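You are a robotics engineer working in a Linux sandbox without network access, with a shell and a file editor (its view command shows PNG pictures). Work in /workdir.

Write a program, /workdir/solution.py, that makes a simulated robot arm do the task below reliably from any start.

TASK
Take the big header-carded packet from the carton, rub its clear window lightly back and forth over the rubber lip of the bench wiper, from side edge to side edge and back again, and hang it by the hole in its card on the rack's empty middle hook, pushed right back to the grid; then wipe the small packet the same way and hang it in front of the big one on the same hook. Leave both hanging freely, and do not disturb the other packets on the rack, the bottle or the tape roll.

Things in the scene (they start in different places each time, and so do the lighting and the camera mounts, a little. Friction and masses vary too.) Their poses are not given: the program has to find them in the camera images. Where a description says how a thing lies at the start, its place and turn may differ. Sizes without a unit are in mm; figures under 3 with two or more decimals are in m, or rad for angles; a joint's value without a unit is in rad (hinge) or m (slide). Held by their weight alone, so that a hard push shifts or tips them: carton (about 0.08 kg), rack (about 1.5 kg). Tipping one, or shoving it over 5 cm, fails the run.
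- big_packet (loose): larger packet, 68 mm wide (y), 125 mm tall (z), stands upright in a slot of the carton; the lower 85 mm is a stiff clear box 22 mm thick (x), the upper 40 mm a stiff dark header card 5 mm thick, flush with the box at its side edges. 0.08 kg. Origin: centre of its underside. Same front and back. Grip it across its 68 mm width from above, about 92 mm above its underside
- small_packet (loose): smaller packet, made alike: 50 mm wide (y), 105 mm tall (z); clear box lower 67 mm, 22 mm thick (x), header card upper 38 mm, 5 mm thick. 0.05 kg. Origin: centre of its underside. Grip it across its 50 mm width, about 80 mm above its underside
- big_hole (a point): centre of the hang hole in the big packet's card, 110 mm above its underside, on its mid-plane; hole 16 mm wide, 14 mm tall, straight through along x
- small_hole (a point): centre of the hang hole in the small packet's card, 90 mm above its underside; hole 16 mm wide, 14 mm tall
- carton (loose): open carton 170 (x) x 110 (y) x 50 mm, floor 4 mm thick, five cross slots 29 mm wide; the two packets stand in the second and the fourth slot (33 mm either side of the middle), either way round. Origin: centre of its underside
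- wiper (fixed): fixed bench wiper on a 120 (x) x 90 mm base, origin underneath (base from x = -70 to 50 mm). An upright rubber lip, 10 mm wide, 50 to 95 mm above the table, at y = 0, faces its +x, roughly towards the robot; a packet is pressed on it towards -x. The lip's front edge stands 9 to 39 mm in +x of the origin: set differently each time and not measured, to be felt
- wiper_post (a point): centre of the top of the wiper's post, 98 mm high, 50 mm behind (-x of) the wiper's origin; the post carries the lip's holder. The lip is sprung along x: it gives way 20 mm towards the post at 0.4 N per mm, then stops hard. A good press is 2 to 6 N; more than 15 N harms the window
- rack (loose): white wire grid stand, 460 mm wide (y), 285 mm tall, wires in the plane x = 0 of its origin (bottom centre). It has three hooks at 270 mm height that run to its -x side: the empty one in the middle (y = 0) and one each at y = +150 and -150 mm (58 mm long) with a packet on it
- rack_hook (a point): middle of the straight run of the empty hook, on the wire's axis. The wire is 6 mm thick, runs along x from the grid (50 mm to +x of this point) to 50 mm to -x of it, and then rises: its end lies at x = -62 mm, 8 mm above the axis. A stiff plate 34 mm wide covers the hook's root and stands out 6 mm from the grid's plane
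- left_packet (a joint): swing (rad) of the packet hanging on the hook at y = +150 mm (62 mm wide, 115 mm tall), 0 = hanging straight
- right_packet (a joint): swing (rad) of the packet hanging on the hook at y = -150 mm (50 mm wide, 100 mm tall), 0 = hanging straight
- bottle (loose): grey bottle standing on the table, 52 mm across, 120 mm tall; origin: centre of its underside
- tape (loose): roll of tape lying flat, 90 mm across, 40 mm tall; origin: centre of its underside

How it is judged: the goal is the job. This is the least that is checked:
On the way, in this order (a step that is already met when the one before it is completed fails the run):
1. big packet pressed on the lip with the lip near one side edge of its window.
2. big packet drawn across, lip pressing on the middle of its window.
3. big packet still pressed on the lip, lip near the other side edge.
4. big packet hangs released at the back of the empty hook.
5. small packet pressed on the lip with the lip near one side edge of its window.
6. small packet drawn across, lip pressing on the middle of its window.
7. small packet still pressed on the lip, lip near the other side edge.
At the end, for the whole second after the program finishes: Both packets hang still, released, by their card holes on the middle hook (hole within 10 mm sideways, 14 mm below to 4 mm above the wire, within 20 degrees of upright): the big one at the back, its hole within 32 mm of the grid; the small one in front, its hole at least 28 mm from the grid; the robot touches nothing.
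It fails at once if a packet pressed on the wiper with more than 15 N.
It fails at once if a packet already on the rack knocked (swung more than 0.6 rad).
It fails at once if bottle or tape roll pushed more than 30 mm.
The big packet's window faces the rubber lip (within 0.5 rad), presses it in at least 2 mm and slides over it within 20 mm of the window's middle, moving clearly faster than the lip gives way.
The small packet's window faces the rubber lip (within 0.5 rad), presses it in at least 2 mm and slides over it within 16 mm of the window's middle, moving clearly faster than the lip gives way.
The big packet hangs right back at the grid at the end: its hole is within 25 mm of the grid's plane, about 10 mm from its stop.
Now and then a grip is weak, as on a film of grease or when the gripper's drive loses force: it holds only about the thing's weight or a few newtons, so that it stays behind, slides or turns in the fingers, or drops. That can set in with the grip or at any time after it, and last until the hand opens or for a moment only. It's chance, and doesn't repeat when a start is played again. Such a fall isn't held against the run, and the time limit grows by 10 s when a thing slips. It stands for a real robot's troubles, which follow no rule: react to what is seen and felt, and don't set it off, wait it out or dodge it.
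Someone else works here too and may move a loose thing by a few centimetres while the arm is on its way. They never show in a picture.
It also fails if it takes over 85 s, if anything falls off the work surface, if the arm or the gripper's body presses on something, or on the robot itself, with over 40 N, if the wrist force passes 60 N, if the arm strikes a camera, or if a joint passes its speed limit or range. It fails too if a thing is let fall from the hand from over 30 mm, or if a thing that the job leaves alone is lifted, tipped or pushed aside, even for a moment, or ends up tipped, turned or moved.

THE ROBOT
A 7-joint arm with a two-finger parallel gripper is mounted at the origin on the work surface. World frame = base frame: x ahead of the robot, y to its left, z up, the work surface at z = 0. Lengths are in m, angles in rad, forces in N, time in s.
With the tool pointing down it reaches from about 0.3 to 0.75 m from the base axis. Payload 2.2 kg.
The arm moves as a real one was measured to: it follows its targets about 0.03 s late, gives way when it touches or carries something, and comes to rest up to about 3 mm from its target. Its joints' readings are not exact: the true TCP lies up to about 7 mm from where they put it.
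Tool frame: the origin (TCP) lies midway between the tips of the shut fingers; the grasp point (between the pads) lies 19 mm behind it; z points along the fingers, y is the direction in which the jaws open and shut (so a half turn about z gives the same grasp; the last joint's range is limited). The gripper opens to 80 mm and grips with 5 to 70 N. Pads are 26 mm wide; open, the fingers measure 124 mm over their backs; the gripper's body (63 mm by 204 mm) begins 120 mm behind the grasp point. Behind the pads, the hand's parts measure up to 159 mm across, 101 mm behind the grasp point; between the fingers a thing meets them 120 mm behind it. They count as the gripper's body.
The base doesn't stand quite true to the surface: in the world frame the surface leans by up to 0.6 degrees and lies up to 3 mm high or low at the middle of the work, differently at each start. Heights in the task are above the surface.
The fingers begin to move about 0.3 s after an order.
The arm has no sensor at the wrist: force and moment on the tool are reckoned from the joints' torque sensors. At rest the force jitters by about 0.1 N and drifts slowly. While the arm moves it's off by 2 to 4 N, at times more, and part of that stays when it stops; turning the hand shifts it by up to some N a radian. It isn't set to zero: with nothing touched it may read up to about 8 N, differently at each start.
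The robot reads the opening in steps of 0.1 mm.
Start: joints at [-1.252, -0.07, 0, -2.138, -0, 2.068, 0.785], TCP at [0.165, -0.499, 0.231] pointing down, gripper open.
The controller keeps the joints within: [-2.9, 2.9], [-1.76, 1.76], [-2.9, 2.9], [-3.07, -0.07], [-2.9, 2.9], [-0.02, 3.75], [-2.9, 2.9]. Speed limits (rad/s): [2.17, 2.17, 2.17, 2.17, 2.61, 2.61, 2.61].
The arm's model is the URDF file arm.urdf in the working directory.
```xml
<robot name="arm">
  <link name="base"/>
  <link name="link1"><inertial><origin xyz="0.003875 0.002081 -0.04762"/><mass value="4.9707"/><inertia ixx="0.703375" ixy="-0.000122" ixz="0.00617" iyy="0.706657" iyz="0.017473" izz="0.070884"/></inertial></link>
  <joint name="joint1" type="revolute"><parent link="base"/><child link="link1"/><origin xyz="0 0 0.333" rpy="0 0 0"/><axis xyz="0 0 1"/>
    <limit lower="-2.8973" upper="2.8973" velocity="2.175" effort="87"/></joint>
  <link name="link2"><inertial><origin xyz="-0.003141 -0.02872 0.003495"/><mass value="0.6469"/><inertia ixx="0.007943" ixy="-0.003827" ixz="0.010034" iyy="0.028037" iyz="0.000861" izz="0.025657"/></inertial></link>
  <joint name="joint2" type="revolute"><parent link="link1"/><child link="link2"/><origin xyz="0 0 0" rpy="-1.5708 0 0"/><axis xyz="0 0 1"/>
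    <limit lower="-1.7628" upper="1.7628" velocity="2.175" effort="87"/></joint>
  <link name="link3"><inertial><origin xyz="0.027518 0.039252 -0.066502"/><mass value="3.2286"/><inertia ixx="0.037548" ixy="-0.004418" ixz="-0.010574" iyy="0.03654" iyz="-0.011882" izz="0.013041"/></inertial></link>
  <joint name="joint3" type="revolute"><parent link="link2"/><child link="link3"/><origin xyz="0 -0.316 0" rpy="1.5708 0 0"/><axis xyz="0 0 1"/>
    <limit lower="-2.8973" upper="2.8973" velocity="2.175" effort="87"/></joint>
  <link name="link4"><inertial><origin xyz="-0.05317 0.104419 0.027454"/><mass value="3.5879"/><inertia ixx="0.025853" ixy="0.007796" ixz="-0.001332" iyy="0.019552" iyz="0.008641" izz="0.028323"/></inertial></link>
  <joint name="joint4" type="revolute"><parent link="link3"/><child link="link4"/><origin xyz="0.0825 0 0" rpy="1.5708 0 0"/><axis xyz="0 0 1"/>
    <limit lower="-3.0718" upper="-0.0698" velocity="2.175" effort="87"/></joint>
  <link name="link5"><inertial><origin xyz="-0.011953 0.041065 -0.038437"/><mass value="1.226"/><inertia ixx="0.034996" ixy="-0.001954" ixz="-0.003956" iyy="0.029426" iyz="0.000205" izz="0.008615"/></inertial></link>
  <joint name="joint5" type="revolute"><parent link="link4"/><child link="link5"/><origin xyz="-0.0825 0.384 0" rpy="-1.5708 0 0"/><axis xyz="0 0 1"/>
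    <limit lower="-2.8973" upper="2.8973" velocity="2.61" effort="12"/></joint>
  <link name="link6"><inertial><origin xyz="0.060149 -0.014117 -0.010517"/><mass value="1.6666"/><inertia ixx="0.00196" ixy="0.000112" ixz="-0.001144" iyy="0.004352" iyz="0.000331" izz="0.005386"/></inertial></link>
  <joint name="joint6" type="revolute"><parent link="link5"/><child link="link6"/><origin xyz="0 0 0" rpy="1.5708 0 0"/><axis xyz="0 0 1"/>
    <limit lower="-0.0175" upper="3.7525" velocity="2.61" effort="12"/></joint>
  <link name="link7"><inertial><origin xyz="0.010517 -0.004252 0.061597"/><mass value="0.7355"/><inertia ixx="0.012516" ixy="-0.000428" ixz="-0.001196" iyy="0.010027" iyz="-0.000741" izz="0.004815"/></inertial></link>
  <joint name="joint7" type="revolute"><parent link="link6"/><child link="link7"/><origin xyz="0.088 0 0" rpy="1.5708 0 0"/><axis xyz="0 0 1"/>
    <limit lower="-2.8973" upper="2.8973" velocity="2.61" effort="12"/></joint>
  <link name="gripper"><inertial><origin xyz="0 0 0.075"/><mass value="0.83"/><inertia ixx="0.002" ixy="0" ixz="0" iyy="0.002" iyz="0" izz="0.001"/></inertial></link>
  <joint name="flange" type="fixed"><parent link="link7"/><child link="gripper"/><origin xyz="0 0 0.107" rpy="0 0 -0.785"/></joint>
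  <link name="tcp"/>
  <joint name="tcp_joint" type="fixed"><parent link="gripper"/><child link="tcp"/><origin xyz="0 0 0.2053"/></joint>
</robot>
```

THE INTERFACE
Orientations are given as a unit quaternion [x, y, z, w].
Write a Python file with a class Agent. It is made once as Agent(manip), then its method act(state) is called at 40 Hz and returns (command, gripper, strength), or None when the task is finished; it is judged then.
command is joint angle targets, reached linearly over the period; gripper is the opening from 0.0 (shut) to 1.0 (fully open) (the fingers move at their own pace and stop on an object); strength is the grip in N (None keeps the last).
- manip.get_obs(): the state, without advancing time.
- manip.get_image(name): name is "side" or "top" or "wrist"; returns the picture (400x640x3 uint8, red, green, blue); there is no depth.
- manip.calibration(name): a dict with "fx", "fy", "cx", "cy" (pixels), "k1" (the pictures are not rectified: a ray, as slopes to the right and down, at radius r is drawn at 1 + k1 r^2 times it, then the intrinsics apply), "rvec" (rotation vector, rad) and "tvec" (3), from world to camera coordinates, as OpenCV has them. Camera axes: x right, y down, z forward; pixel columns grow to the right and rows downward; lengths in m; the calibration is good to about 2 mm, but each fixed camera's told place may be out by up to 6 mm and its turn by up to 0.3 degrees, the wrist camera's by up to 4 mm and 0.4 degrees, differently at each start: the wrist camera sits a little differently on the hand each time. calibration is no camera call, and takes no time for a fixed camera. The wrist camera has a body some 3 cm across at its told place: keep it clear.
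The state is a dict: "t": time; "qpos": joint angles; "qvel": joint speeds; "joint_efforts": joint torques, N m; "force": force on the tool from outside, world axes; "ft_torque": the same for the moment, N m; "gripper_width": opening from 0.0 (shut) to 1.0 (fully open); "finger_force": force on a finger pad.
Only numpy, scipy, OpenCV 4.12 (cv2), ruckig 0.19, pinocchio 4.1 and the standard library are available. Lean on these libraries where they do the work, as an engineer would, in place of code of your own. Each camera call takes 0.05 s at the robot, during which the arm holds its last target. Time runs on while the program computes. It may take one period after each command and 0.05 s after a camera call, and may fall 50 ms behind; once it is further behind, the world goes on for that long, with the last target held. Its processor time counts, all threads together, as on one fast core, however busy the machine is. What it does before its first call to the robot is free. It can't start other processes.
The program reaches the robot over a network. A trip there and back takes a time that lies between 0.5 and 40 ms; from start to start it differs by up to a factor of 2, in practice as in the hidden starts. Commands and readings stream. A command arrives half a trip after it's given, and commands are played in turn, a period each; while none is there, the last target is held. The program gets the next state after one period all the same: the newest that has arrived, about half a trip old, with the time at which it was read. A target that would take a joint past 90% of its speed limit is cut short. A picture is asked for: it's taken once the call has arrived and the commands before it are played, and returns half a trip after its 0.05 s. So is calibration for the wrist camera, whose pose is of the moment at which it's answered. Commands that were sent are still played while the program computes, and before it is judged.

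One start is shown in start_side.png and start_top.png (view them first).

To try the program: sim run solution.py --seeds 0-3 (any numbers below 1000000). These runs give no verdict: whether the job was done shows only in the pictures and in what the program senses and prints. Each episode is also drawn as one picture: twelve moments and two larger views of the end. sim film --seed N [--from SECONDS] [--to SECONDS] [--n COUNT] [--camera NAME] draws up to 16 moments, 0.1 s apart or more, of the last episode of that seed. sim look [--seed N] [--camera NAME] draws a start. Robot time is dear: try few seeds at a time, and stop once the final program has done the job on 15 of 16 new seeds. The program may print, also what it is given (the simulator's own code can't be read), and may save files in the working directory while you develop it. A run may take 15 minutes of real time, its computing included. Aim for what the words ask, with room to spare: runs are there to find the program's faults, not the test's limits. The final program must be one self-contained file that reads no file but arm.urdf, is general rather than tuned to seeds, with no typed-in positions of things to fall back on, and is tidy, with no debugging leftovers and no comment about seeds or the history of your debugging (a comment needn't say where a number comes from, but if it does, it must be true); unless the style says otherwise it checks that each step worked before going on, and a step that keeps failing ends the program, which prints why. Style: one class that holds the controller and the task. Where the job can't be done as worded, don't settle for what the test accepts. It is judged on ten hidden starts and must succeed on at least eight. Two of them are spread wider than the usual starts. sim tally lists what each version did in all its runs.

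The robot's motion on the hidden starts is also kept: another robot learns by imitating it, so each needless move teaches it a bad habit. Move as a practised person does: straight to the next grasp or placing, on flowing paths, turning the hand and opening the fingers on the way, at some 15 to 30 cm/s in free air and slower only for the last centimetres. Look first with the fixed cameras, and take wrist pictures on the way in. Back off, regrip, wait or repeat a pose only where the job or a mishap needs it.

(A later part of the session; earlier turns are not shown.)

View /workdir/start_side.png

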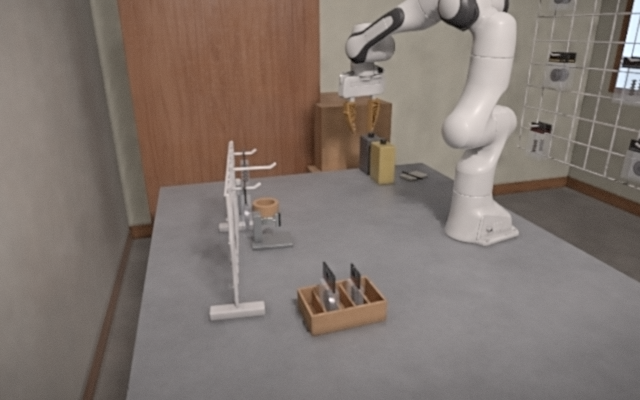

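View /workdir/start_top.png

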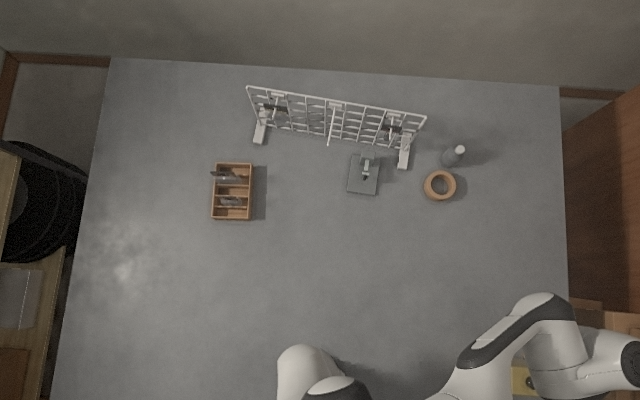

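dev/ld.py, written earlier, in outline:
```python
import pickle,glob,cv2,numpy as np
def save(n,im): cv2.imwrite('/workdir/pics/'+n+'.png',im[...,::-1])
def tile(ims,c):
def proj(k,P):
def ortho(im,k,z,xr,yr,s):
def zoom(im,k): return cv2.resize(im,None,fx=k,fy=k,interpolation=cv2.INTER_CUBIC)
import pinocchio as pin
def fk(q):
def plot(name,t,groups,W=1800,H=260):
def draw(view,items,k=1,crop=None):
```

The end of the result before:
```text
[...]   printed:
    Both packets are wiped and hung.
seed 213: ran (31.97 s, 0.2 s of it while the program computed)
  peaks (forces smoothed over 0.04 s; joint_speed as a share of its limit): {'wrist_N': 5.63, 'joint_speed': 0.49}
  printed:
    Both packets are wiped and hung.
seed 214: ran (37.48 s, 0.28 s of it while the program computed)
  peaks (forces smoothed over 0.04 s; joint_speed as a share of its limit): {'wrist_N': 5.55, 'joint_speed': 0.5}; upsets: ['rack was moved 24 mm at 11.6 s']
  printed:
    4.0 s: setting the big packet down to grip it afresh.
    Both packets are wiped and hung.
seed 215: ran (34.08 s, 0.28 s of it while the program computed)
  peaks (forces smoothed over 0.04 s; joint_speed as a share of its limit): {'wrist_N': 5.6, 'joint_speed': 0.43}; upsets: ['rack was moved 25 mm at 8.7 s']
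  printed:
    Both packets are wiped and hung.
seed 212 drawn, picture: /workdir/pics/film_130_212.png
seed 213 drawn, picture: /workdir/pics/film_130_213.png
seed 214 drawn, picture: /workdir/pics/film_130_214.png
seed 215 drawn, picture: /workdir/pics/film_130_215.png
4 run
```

```bash
cd /workdir; python3 -c "
import cv2,glob,numpy as np
f=[glob.glob('pics/film_*_%d.png'%s)[-1] for s in range(200,216)]
I=[cv2.imread(x) for x in f]
t=lambda L:np.vstack([np.hstack(L[i:i+4]) for i in range(0,16,4)])
cv2.imwrite('pics/a.png',t([cv2.resize(i[675:1050,:600],(480,300),interpolation=cv2.INTER_AREA) for i in I]))
cv2.imwrite('pics/b.png',t([cv2.resize(np.hstack([i[:225,50:300],i[450:675,950:1200]]),(480,216),interpolation=cv2.INTER_AREA) for i in I]))"; sim film --seed 212 --from 7 --to 11.5 --n 16 --camera wrist; sim tally | tail -15; md5sum solution.py; grep -n -i 'seed\|debug\|open(' solution.py; wc -l solution.py
```

View /workdir/pics/a.png

View /workdir/pics/b.png

```text
picture: /workdir/pics/part_6_212.png
versions 1-16: 96 runs
version 17, dev/run.py: 4 runs, on seeds 29,32-34; peak wrist force 15 N, highest fall 2 mm, largest shift of a thing to be left alone 12 mm
version 18, dev/run.py: 1 runs, on seeds 32; peak wrist force 11 N, highest fall 1 mm, largest shift of a thing to be left alone 0 mm
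version 19, dev/run.py: 1 runs, on seeds 35; peak wrist force 9 N, highest fall 1 mm, largest shift of a thing to be left alone 0 mm
version 20, dev/run.py: 1 runs, on seeds 36; peak wrist force 7 N, highest fall 0 mm, largest shift of a thing to be left alone 0 mm
version 21, dev/run.py: 1 runs, on seeds 37; peak wrist force 7 N, highest fall 0 mm, largest shift of a thing to be left alone 0 mm
version 22, dev/run.py: 4 runs, on seeds 38-41; peak wrist force 7 N, highest fall 0 mm, largest shift of a thing to be left alone 0 mm
version 23, dev/run.py: 1 runs, on seeds 42; peak wrist force 13 N, highest fall 1 mm, largest shift of a thing to be left alone 0 mm
version 24, dev/run.py: 1 runs, on seeds 42; peak wrist force 6 N, highest fall 1 mm, largest shift of a thing to be left alone 0 mm
version 25, dev/run.py: 1 runs, on seeds 43; peak wrist force 4 N, highest fall 0 mm, largest shift of a thing to be left alone 0 mm
version 26, dev/run.py: 2 runs, on seeds 43; peak wrist force 19 N, highest fall 1 mm, largest shift of a thing to be left alone 39 mm
version 27, dev/run.py: 1 runs, on seeds 39; peak wrist force 7 N, highest fall 8 mm, largest shift of a thing to be left alone 0 mm
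version 28, solution.py as it stands: 16 runs, on seeds 200-215; peak wrist force 9 N, highest fall 2 mm, largest shift of a thing to be left alone 0 mm
fc94dcca64f2e524c71a2bd006c255b6  solution.py
1023 solution.py
```

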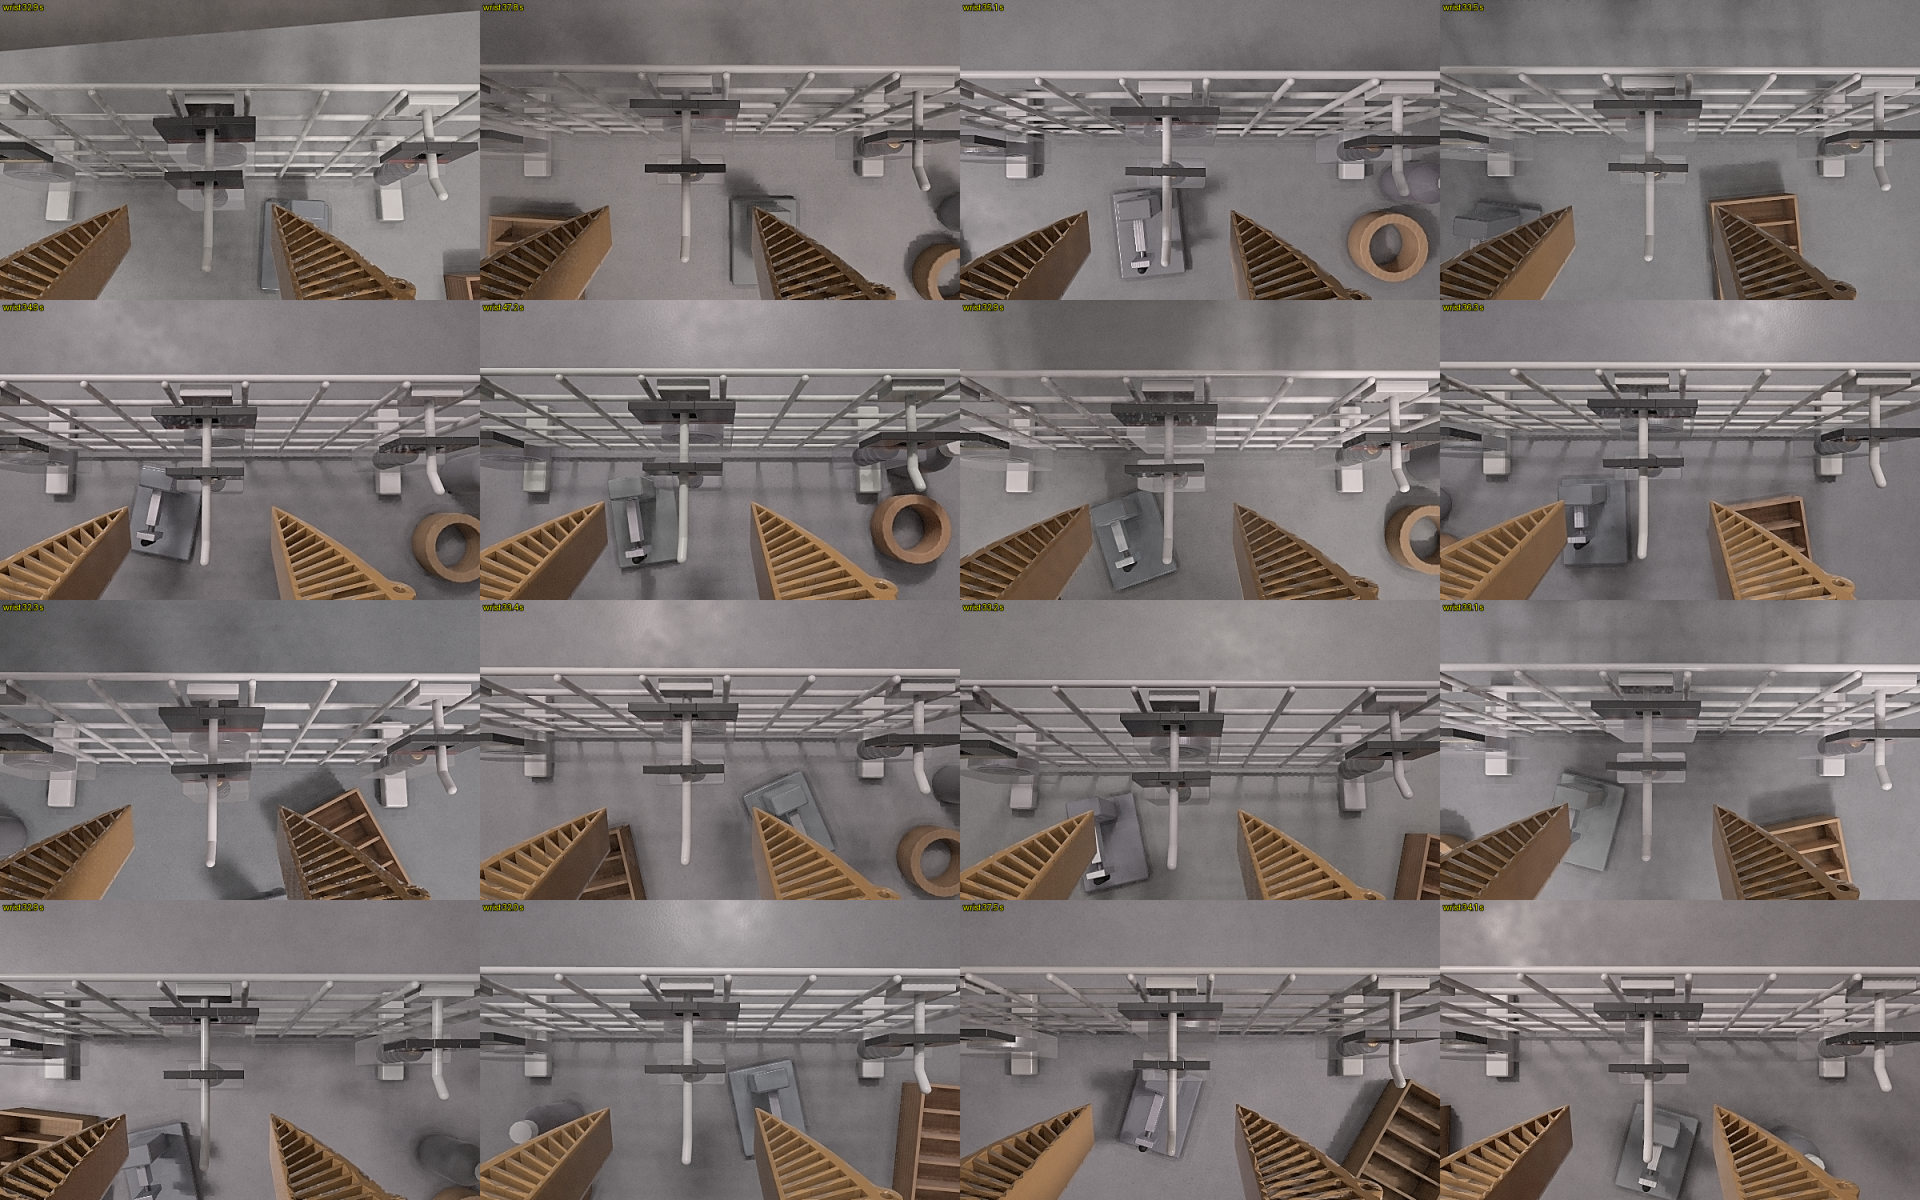

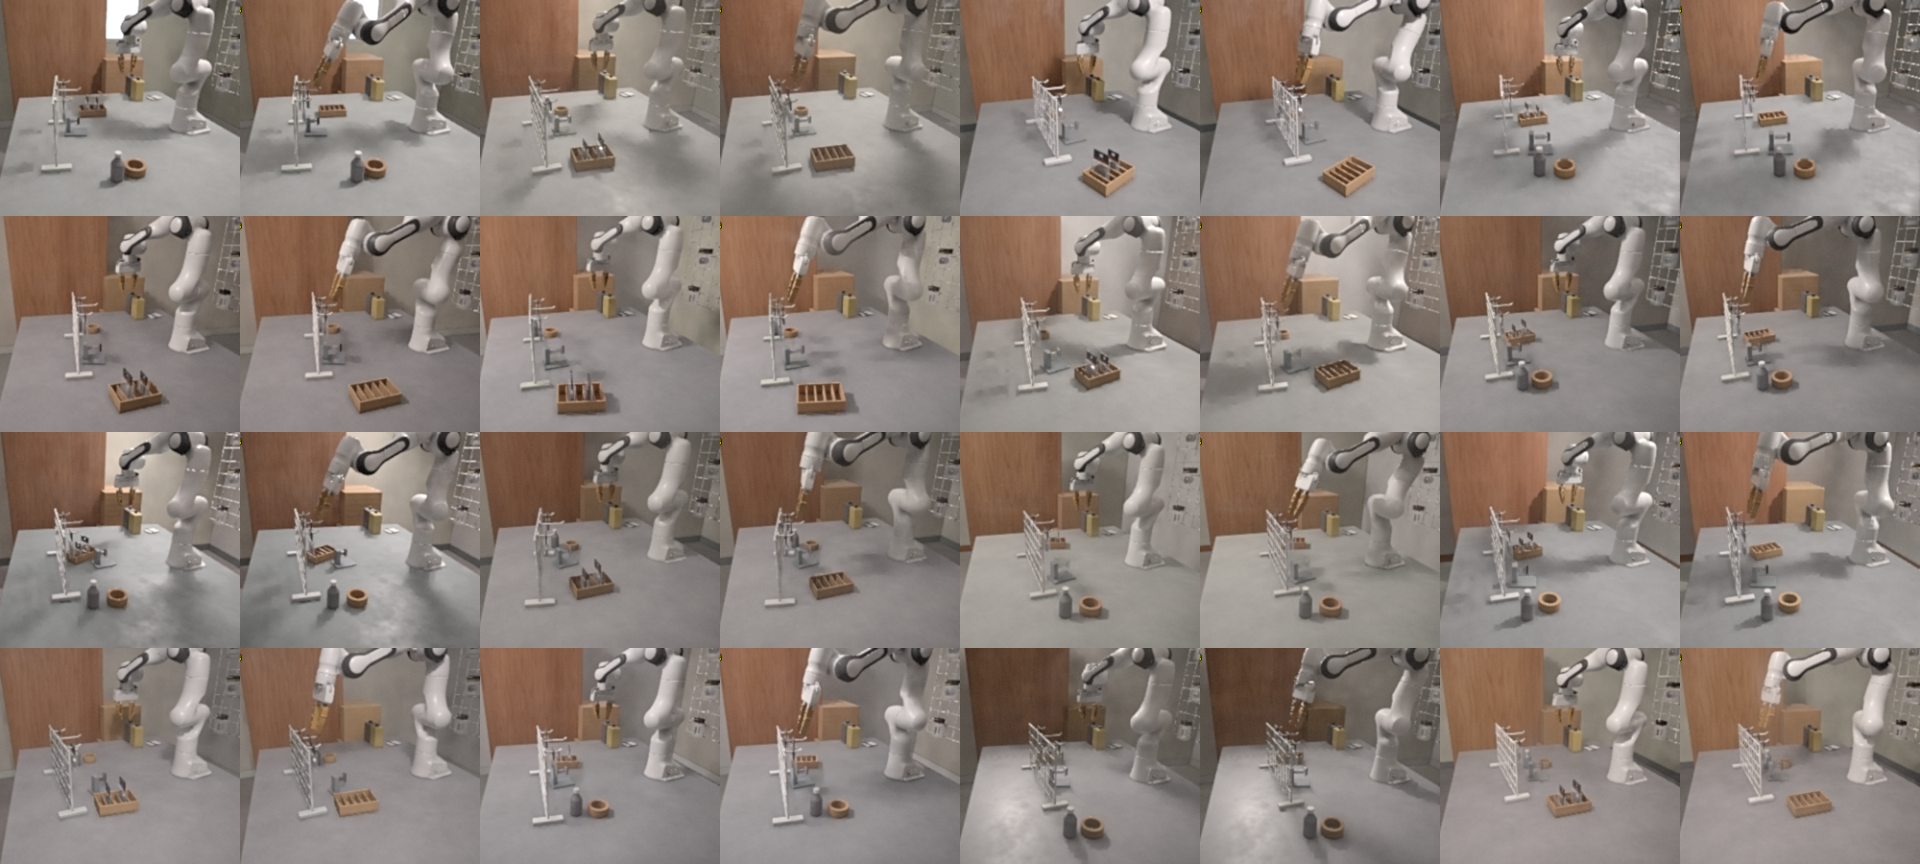

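```bash
cd /workdir; sim film --seed 212 --from 31.4 --to 34 --n 12 --camera wrist
```

View /workdir/pics/part_6_212.png

View /workdir/pics/part_7_212.png

```text
picture: /workdir/pics/part_7_212.png
```

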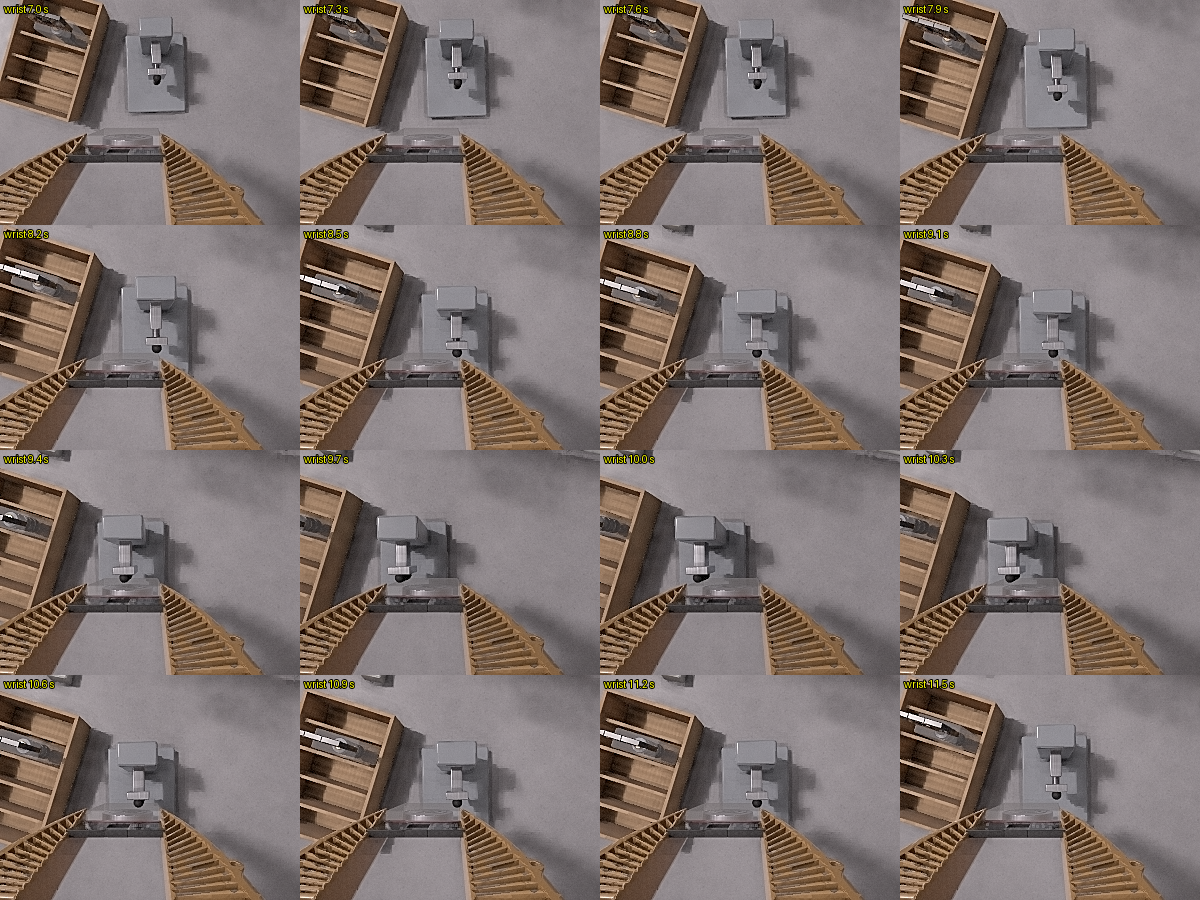

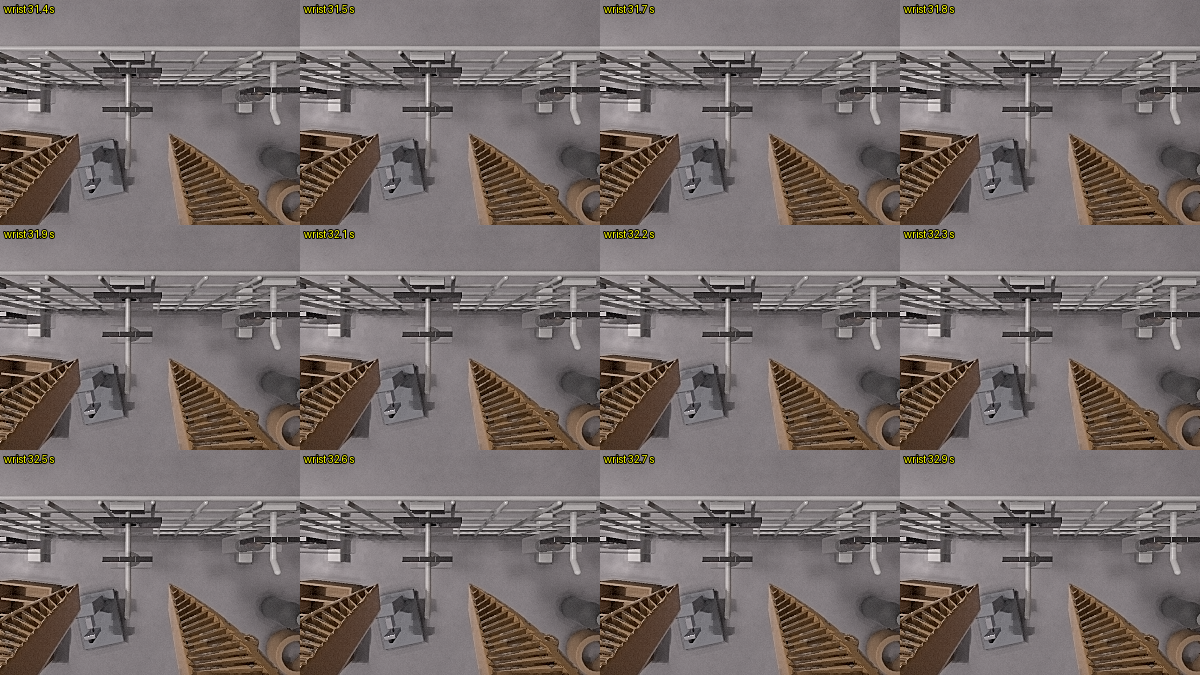

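```bash
cd /workdir; python3 - <<'E'
import subprocess,cv2,numpy as np
rows=[]
for s,T in ((200,32.87),(203,33.55),(206,32.92),(208,32.31),(209,33.4),(213,31.97),(215,34.08),(211,33.14)):
    o=subprocess.run(f'sim film --seed {s} --from {T-1.0:.2f} --to {T:.2f} --n 8 --camera wrist',shell=True,capture_output=True,text=True).stdout
    I=cv2.imread(o.split()[-1]);F=[I[r*225:(r+1)*225,c*300:(c+1)*300][80:145,95:165] for r in range(2) for c in range(4)]
    sd=np.std(np.array(F,'f4'),0)
    rows.append(cv2.resize(np.hstack(F+[np.clip(sd*12,0,255).astype('u1')]),None,fx=3,fy=3,interpolation=cv2.INTER_CUBIC))
cv2.imwrite('pics/a.png',np.vstack(rows))
E
```

View /workdir/pics/a.png

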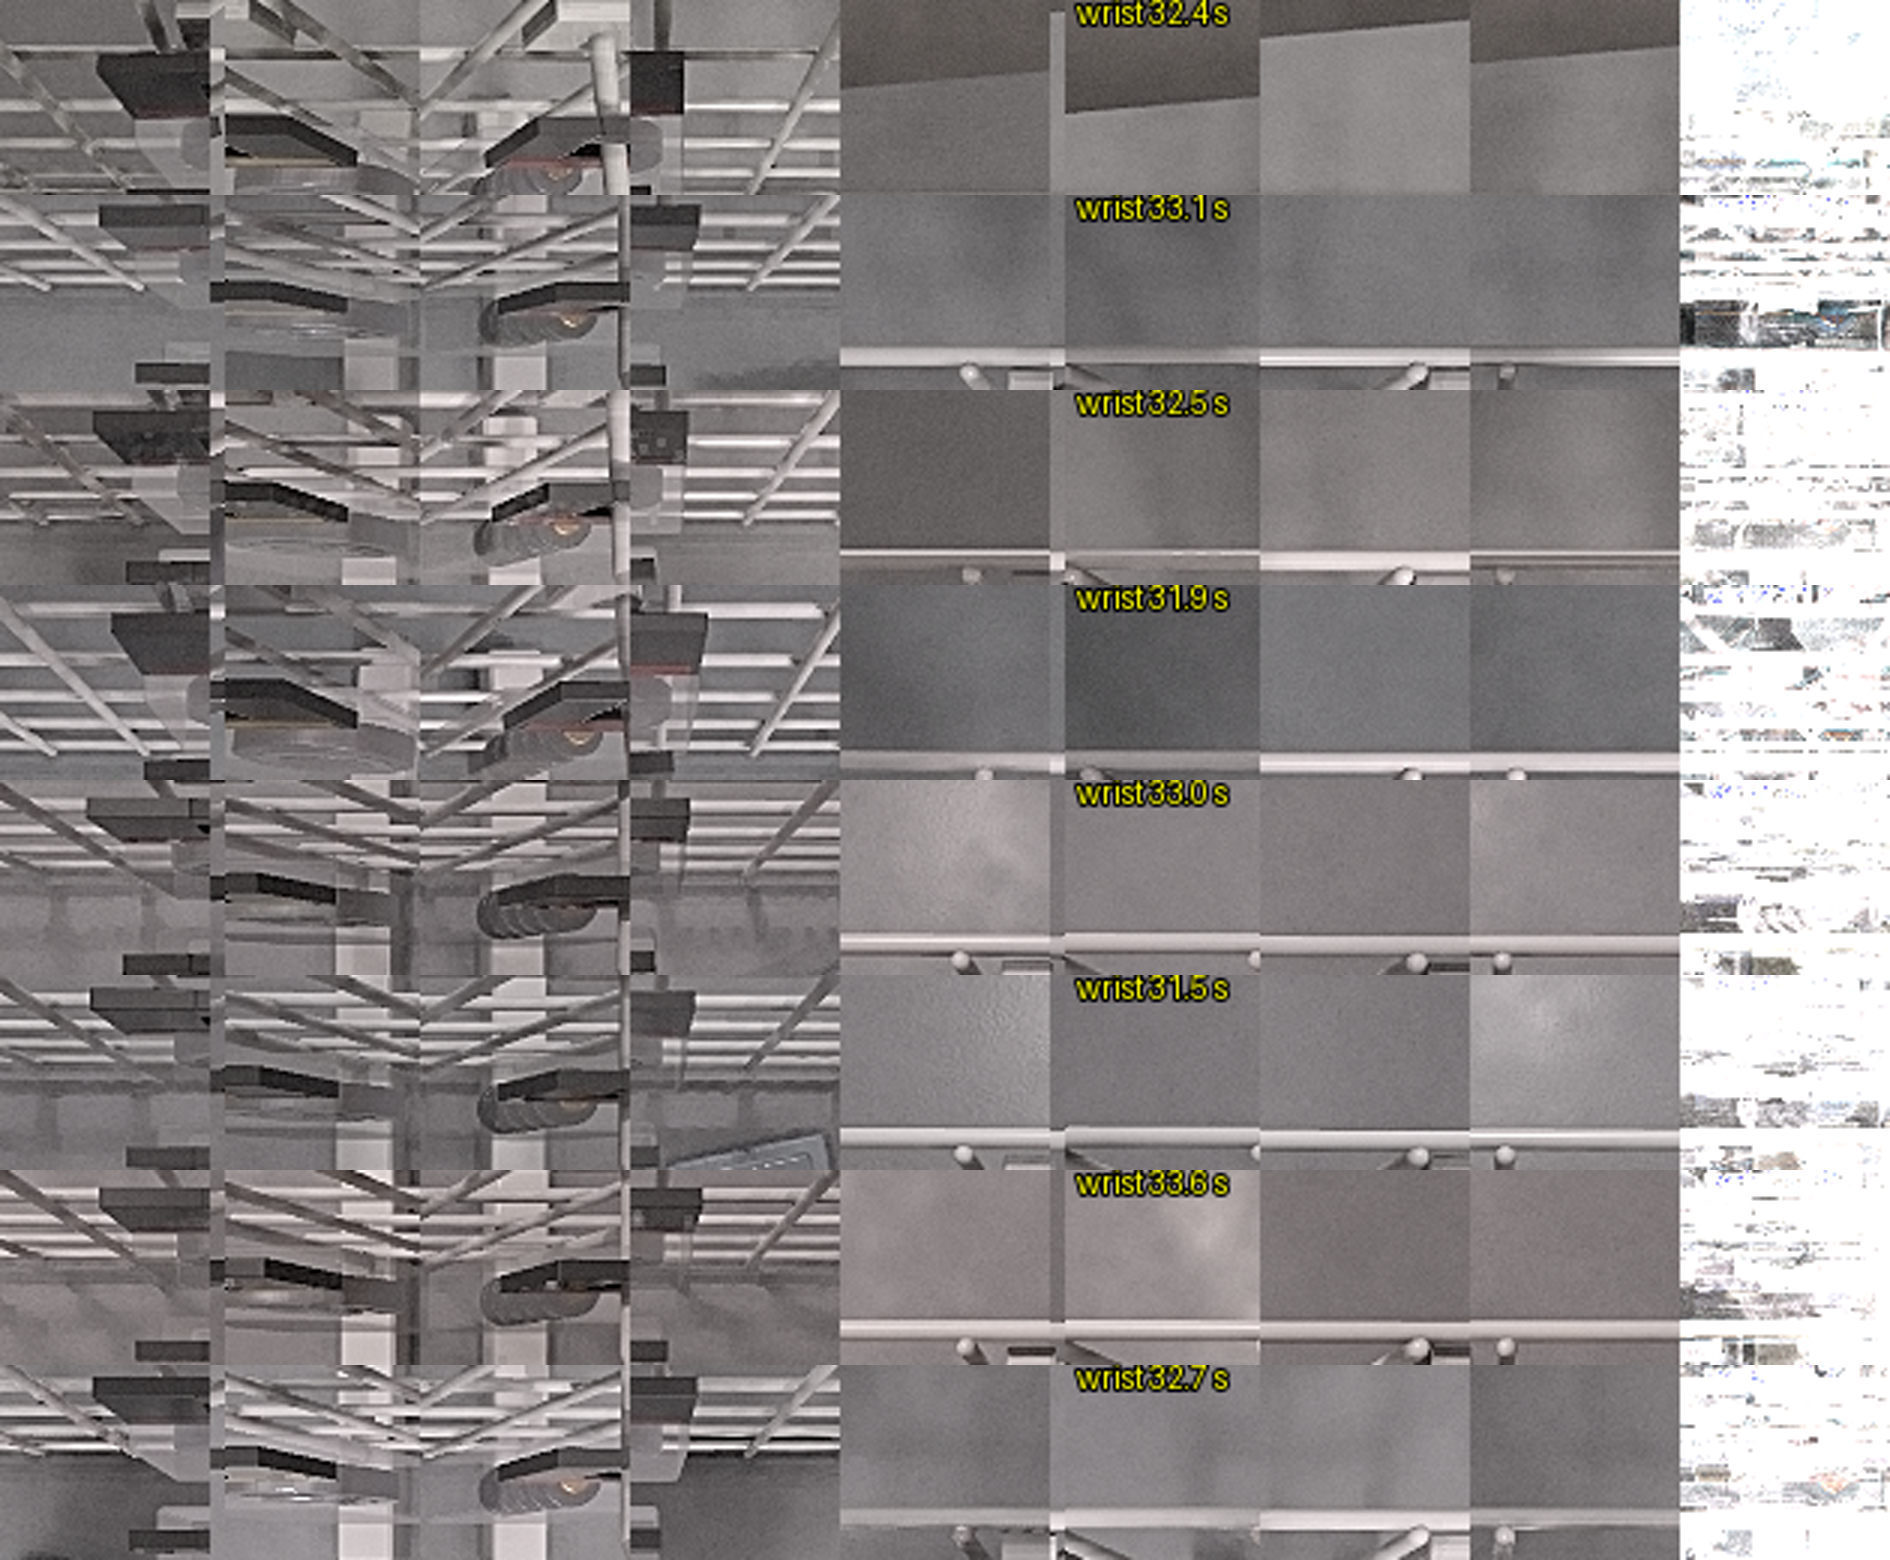

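```bash
cd /workdir; python3 - <<'E'
import cv2,numpy as np,glob,re
rows=[]
for s in (200,203,206,208,209,213,215,211):
    I=cv2.imread(max(glob.glob(f'pics/part_*_{s}.png'),key=lambda f:int(f.split('_')[1])))
    F=[I[k//3*300:(k//3+1)*300,k%3*400:(k%3+1)*400][120:200,130:215] for k in range(8)]
    sd=np.std(np.array(F,'f4'),0)
    rows.append(cv2.resize(np.hstack(F+[np.clip(sd*12,0,255).astype('u1')]),None,fx=2.4,fy=2.4,interpolation=cv2.INTER_CUBIC))
cv2.imwrite('pics/a.png',np.vstack(rows))
E
```

View /workdir/pics/a.png

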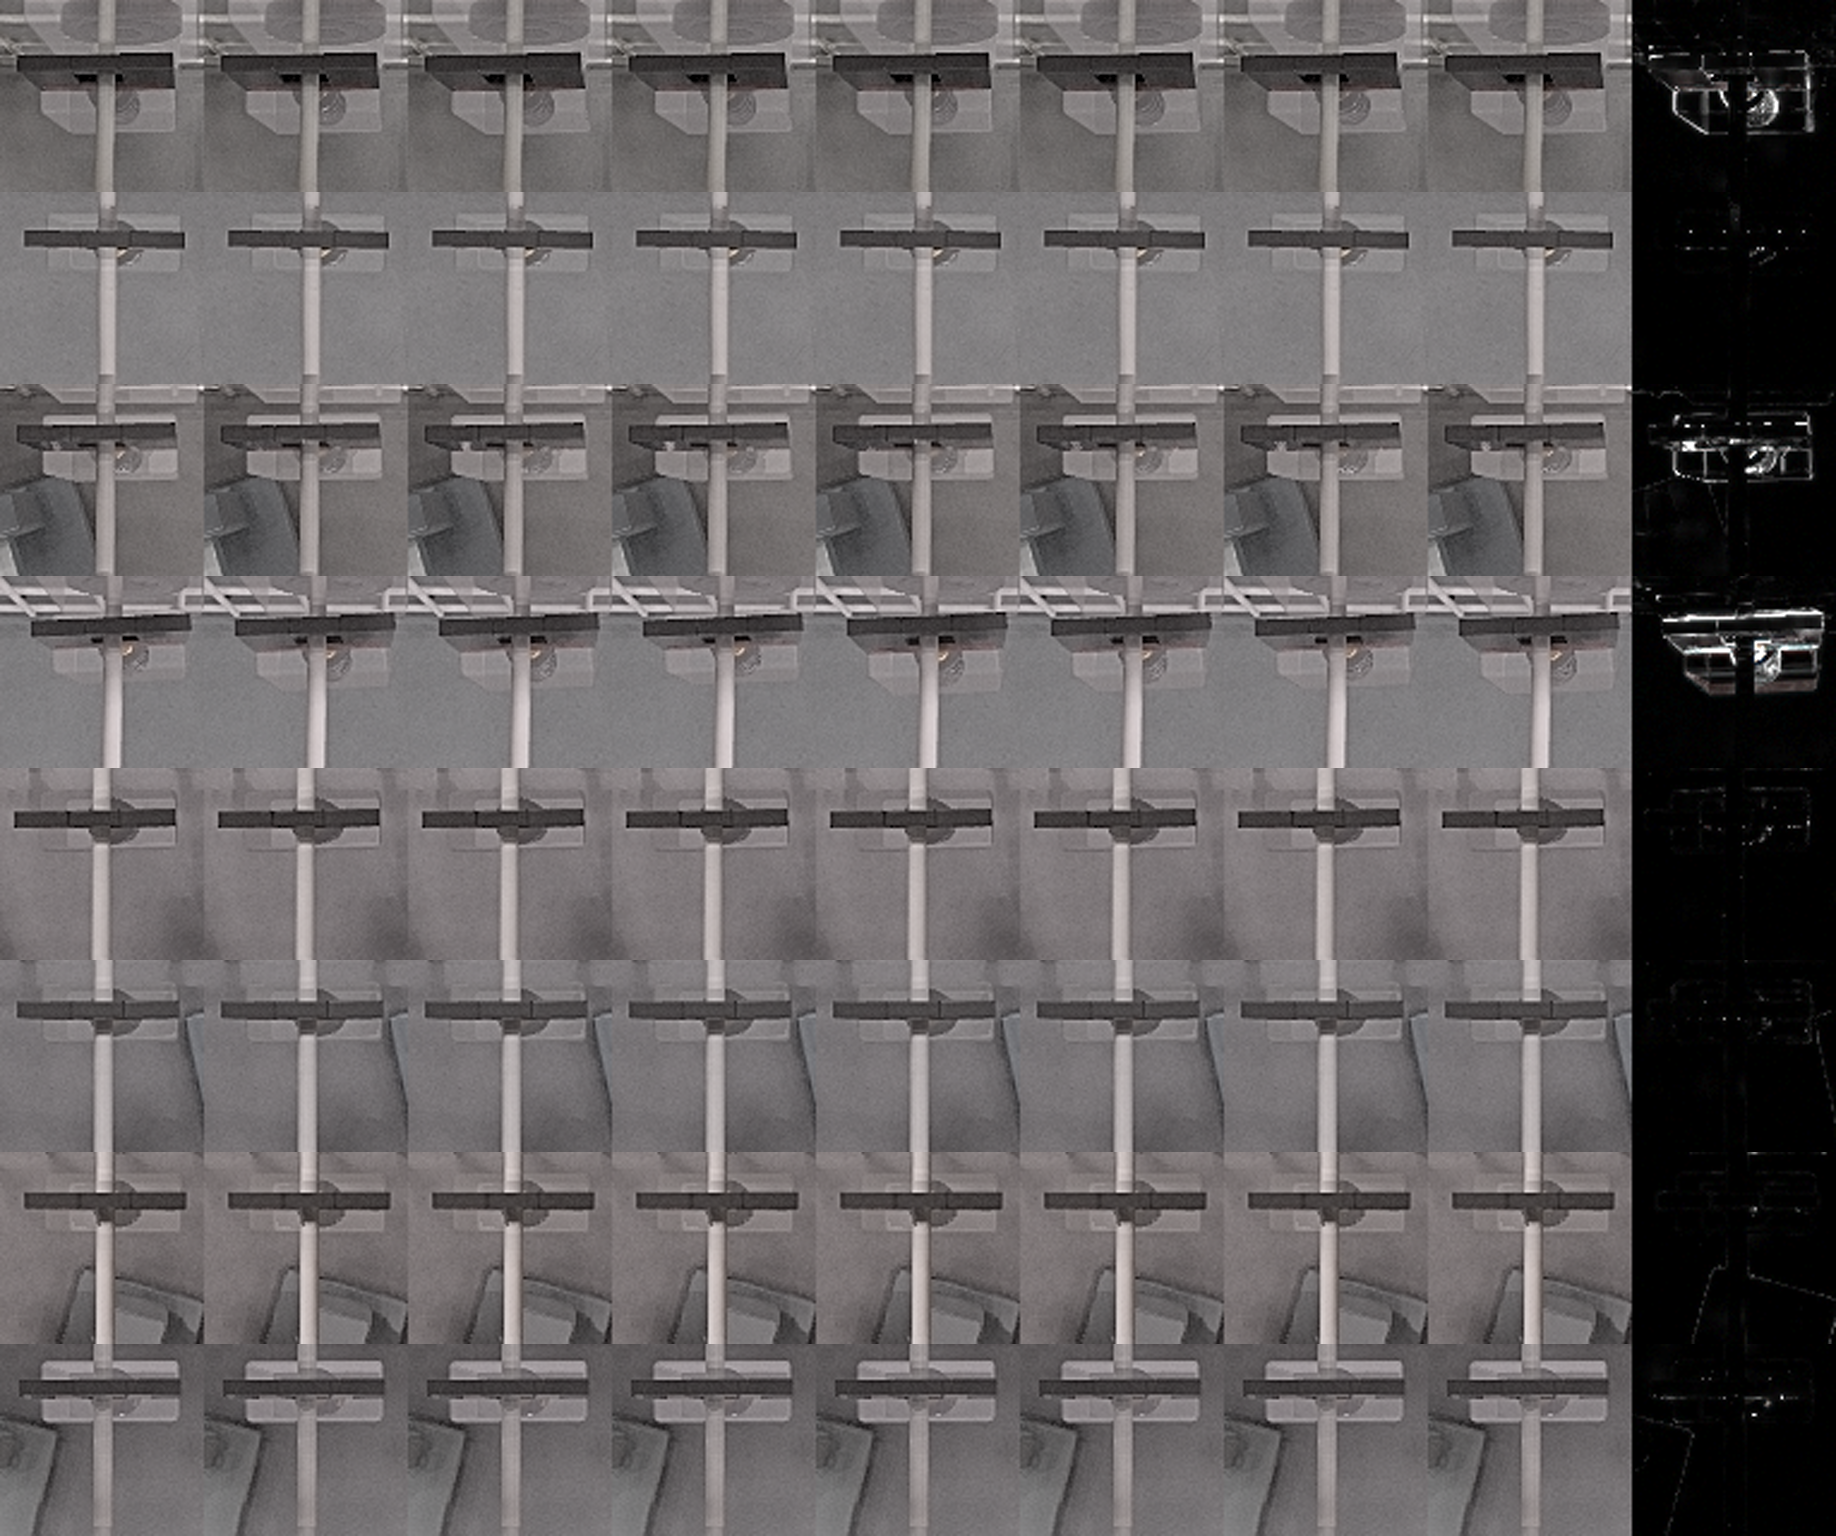

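```bash
cd /workdir; python3 - <<'E'
import subprocess,cv2,numpy as np
rows=[]
for s,T in ((208,32.31),(200,32.87)):
  for a in (3.2,2.3):
    o=subprocess.run(f'sim film --seed {s} --from {T-a:.2f} --to {T-a+.82:.2f} --n 9 --camera wrist',shell=True,capture_output=True,text=True).stdout
    I=cv2.imread(o.split()[-1]);F=[I[k//3*300:(k//3+1)*300,k%3*400:(k%3+1)*400][140:230,120:220] for k in range(9)]
    rows.append(cv2.resize(np.hstack(F),None,fx=2.2,fy=2.2,interpolation=cv2.INTER_CUBIC))
cv2.imwrite('pics/a.png',np.vstack(rows))
E
cd dev; python3 -c "
from ld import *
ims=[]
for n in (31,36,39,28,40,41):
    P=run(n)['pics'];ims+=[zoom(p['im'][205:325,190:360],2.6) for p in P[-2:]]
save('b',tile(ims,4))"
```

View /workdir/pics/a.png

View /workdir/pics/b.png

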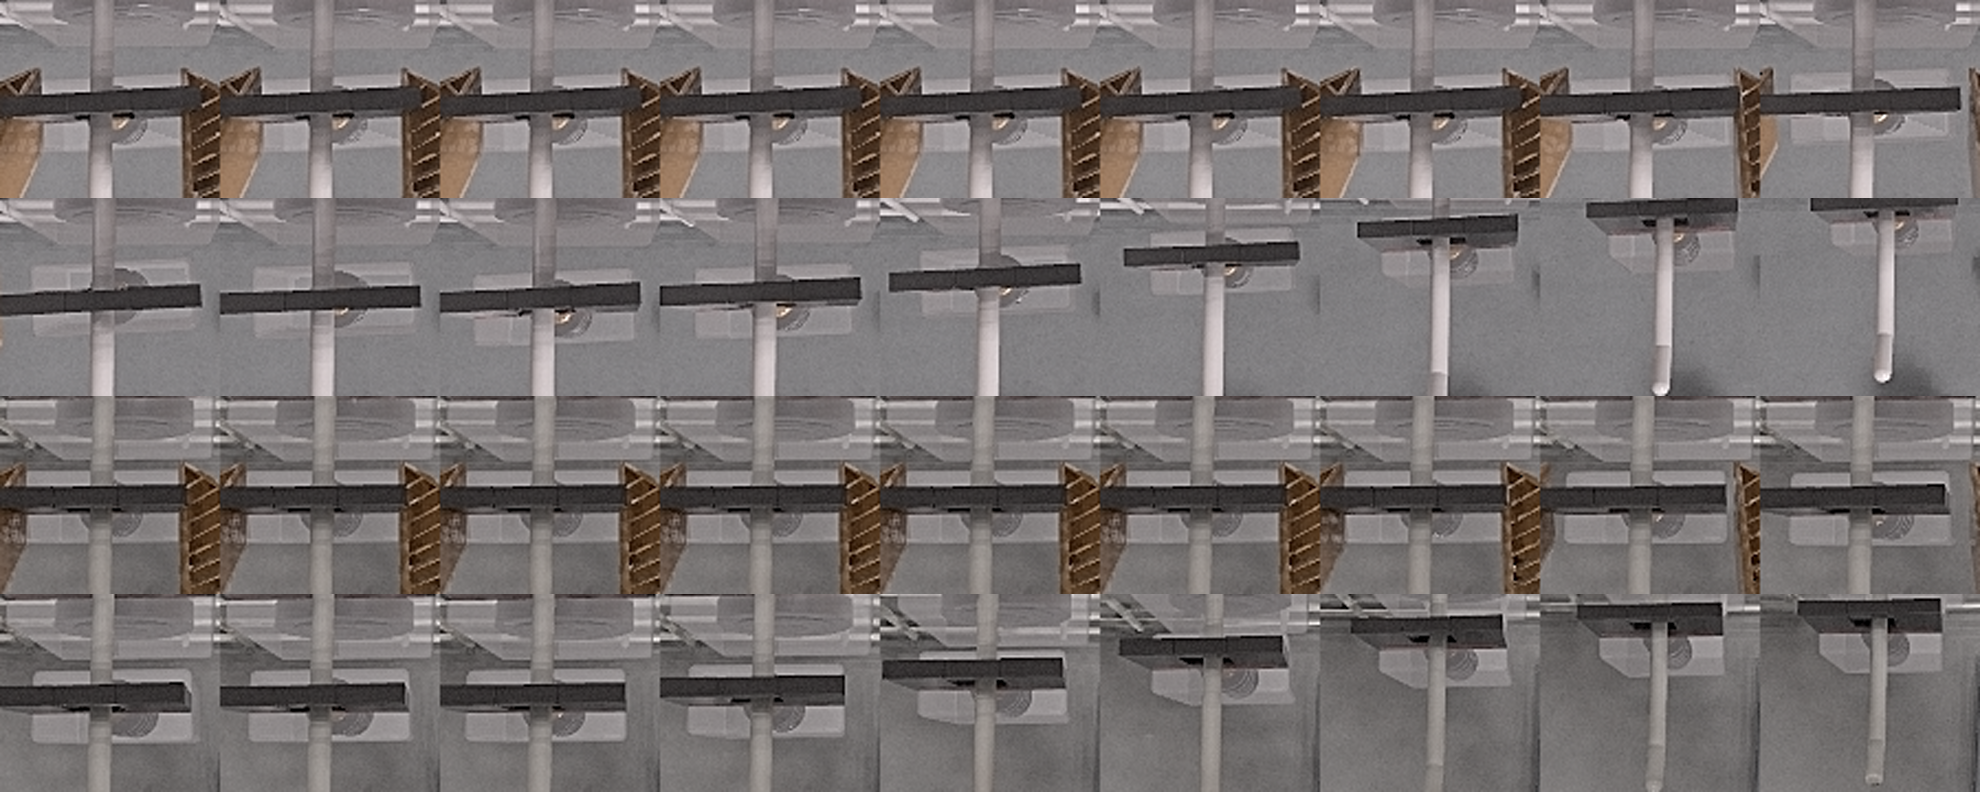

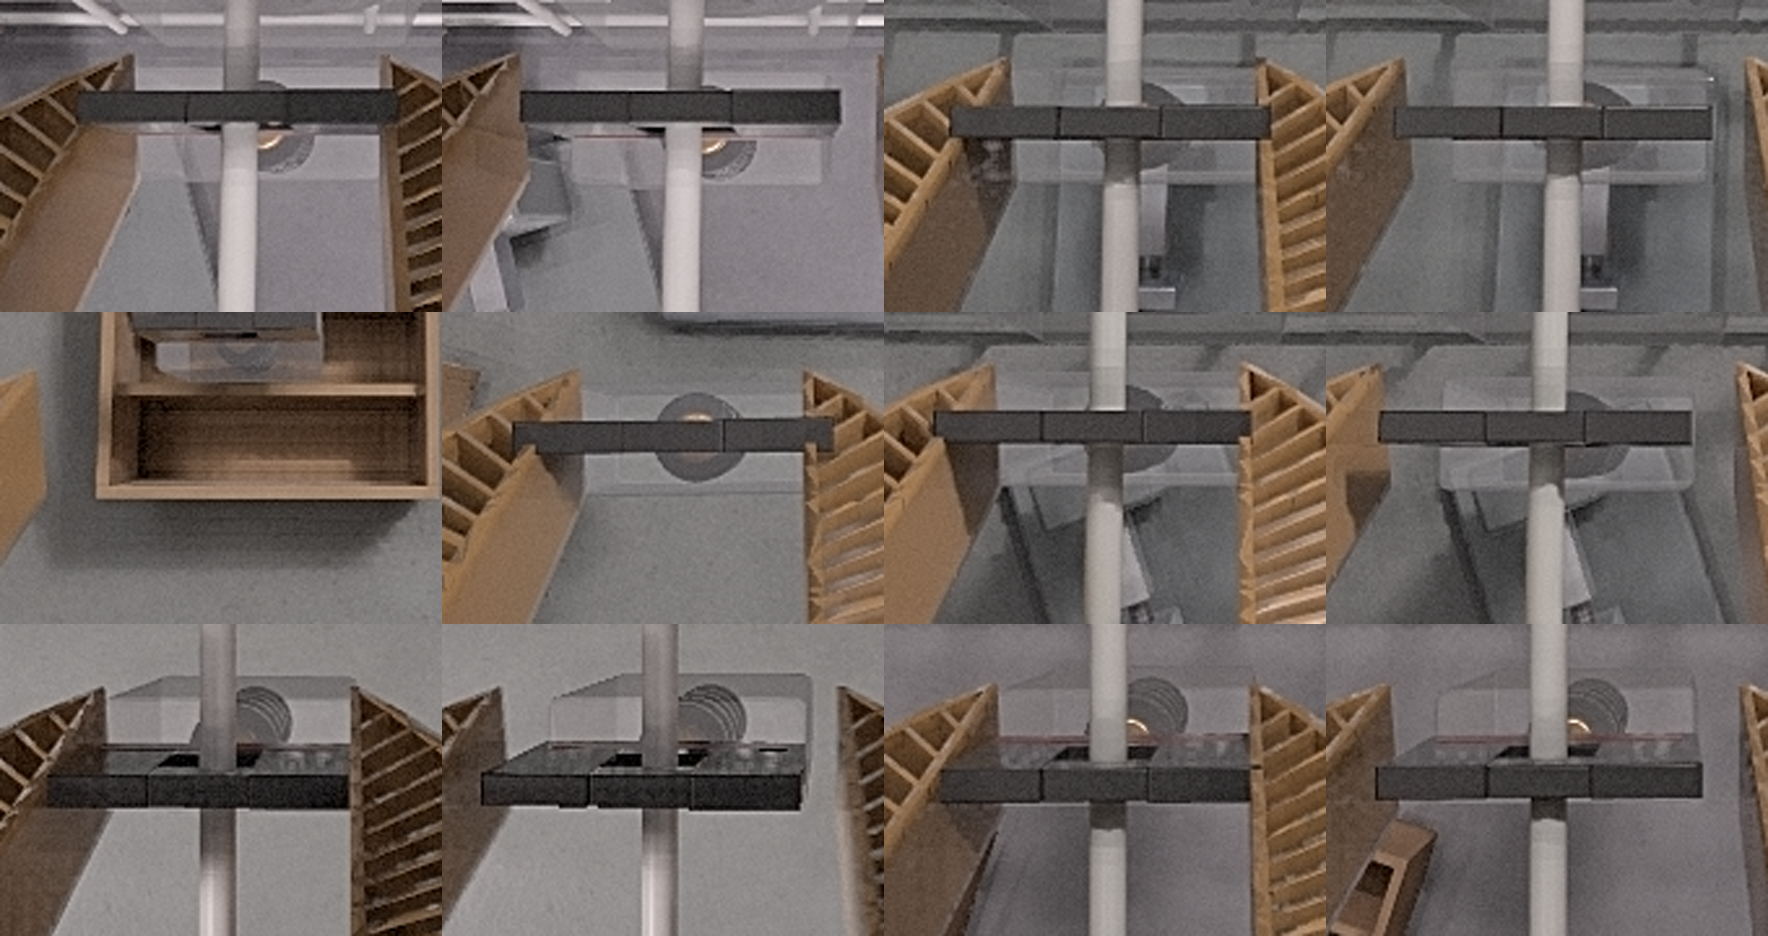

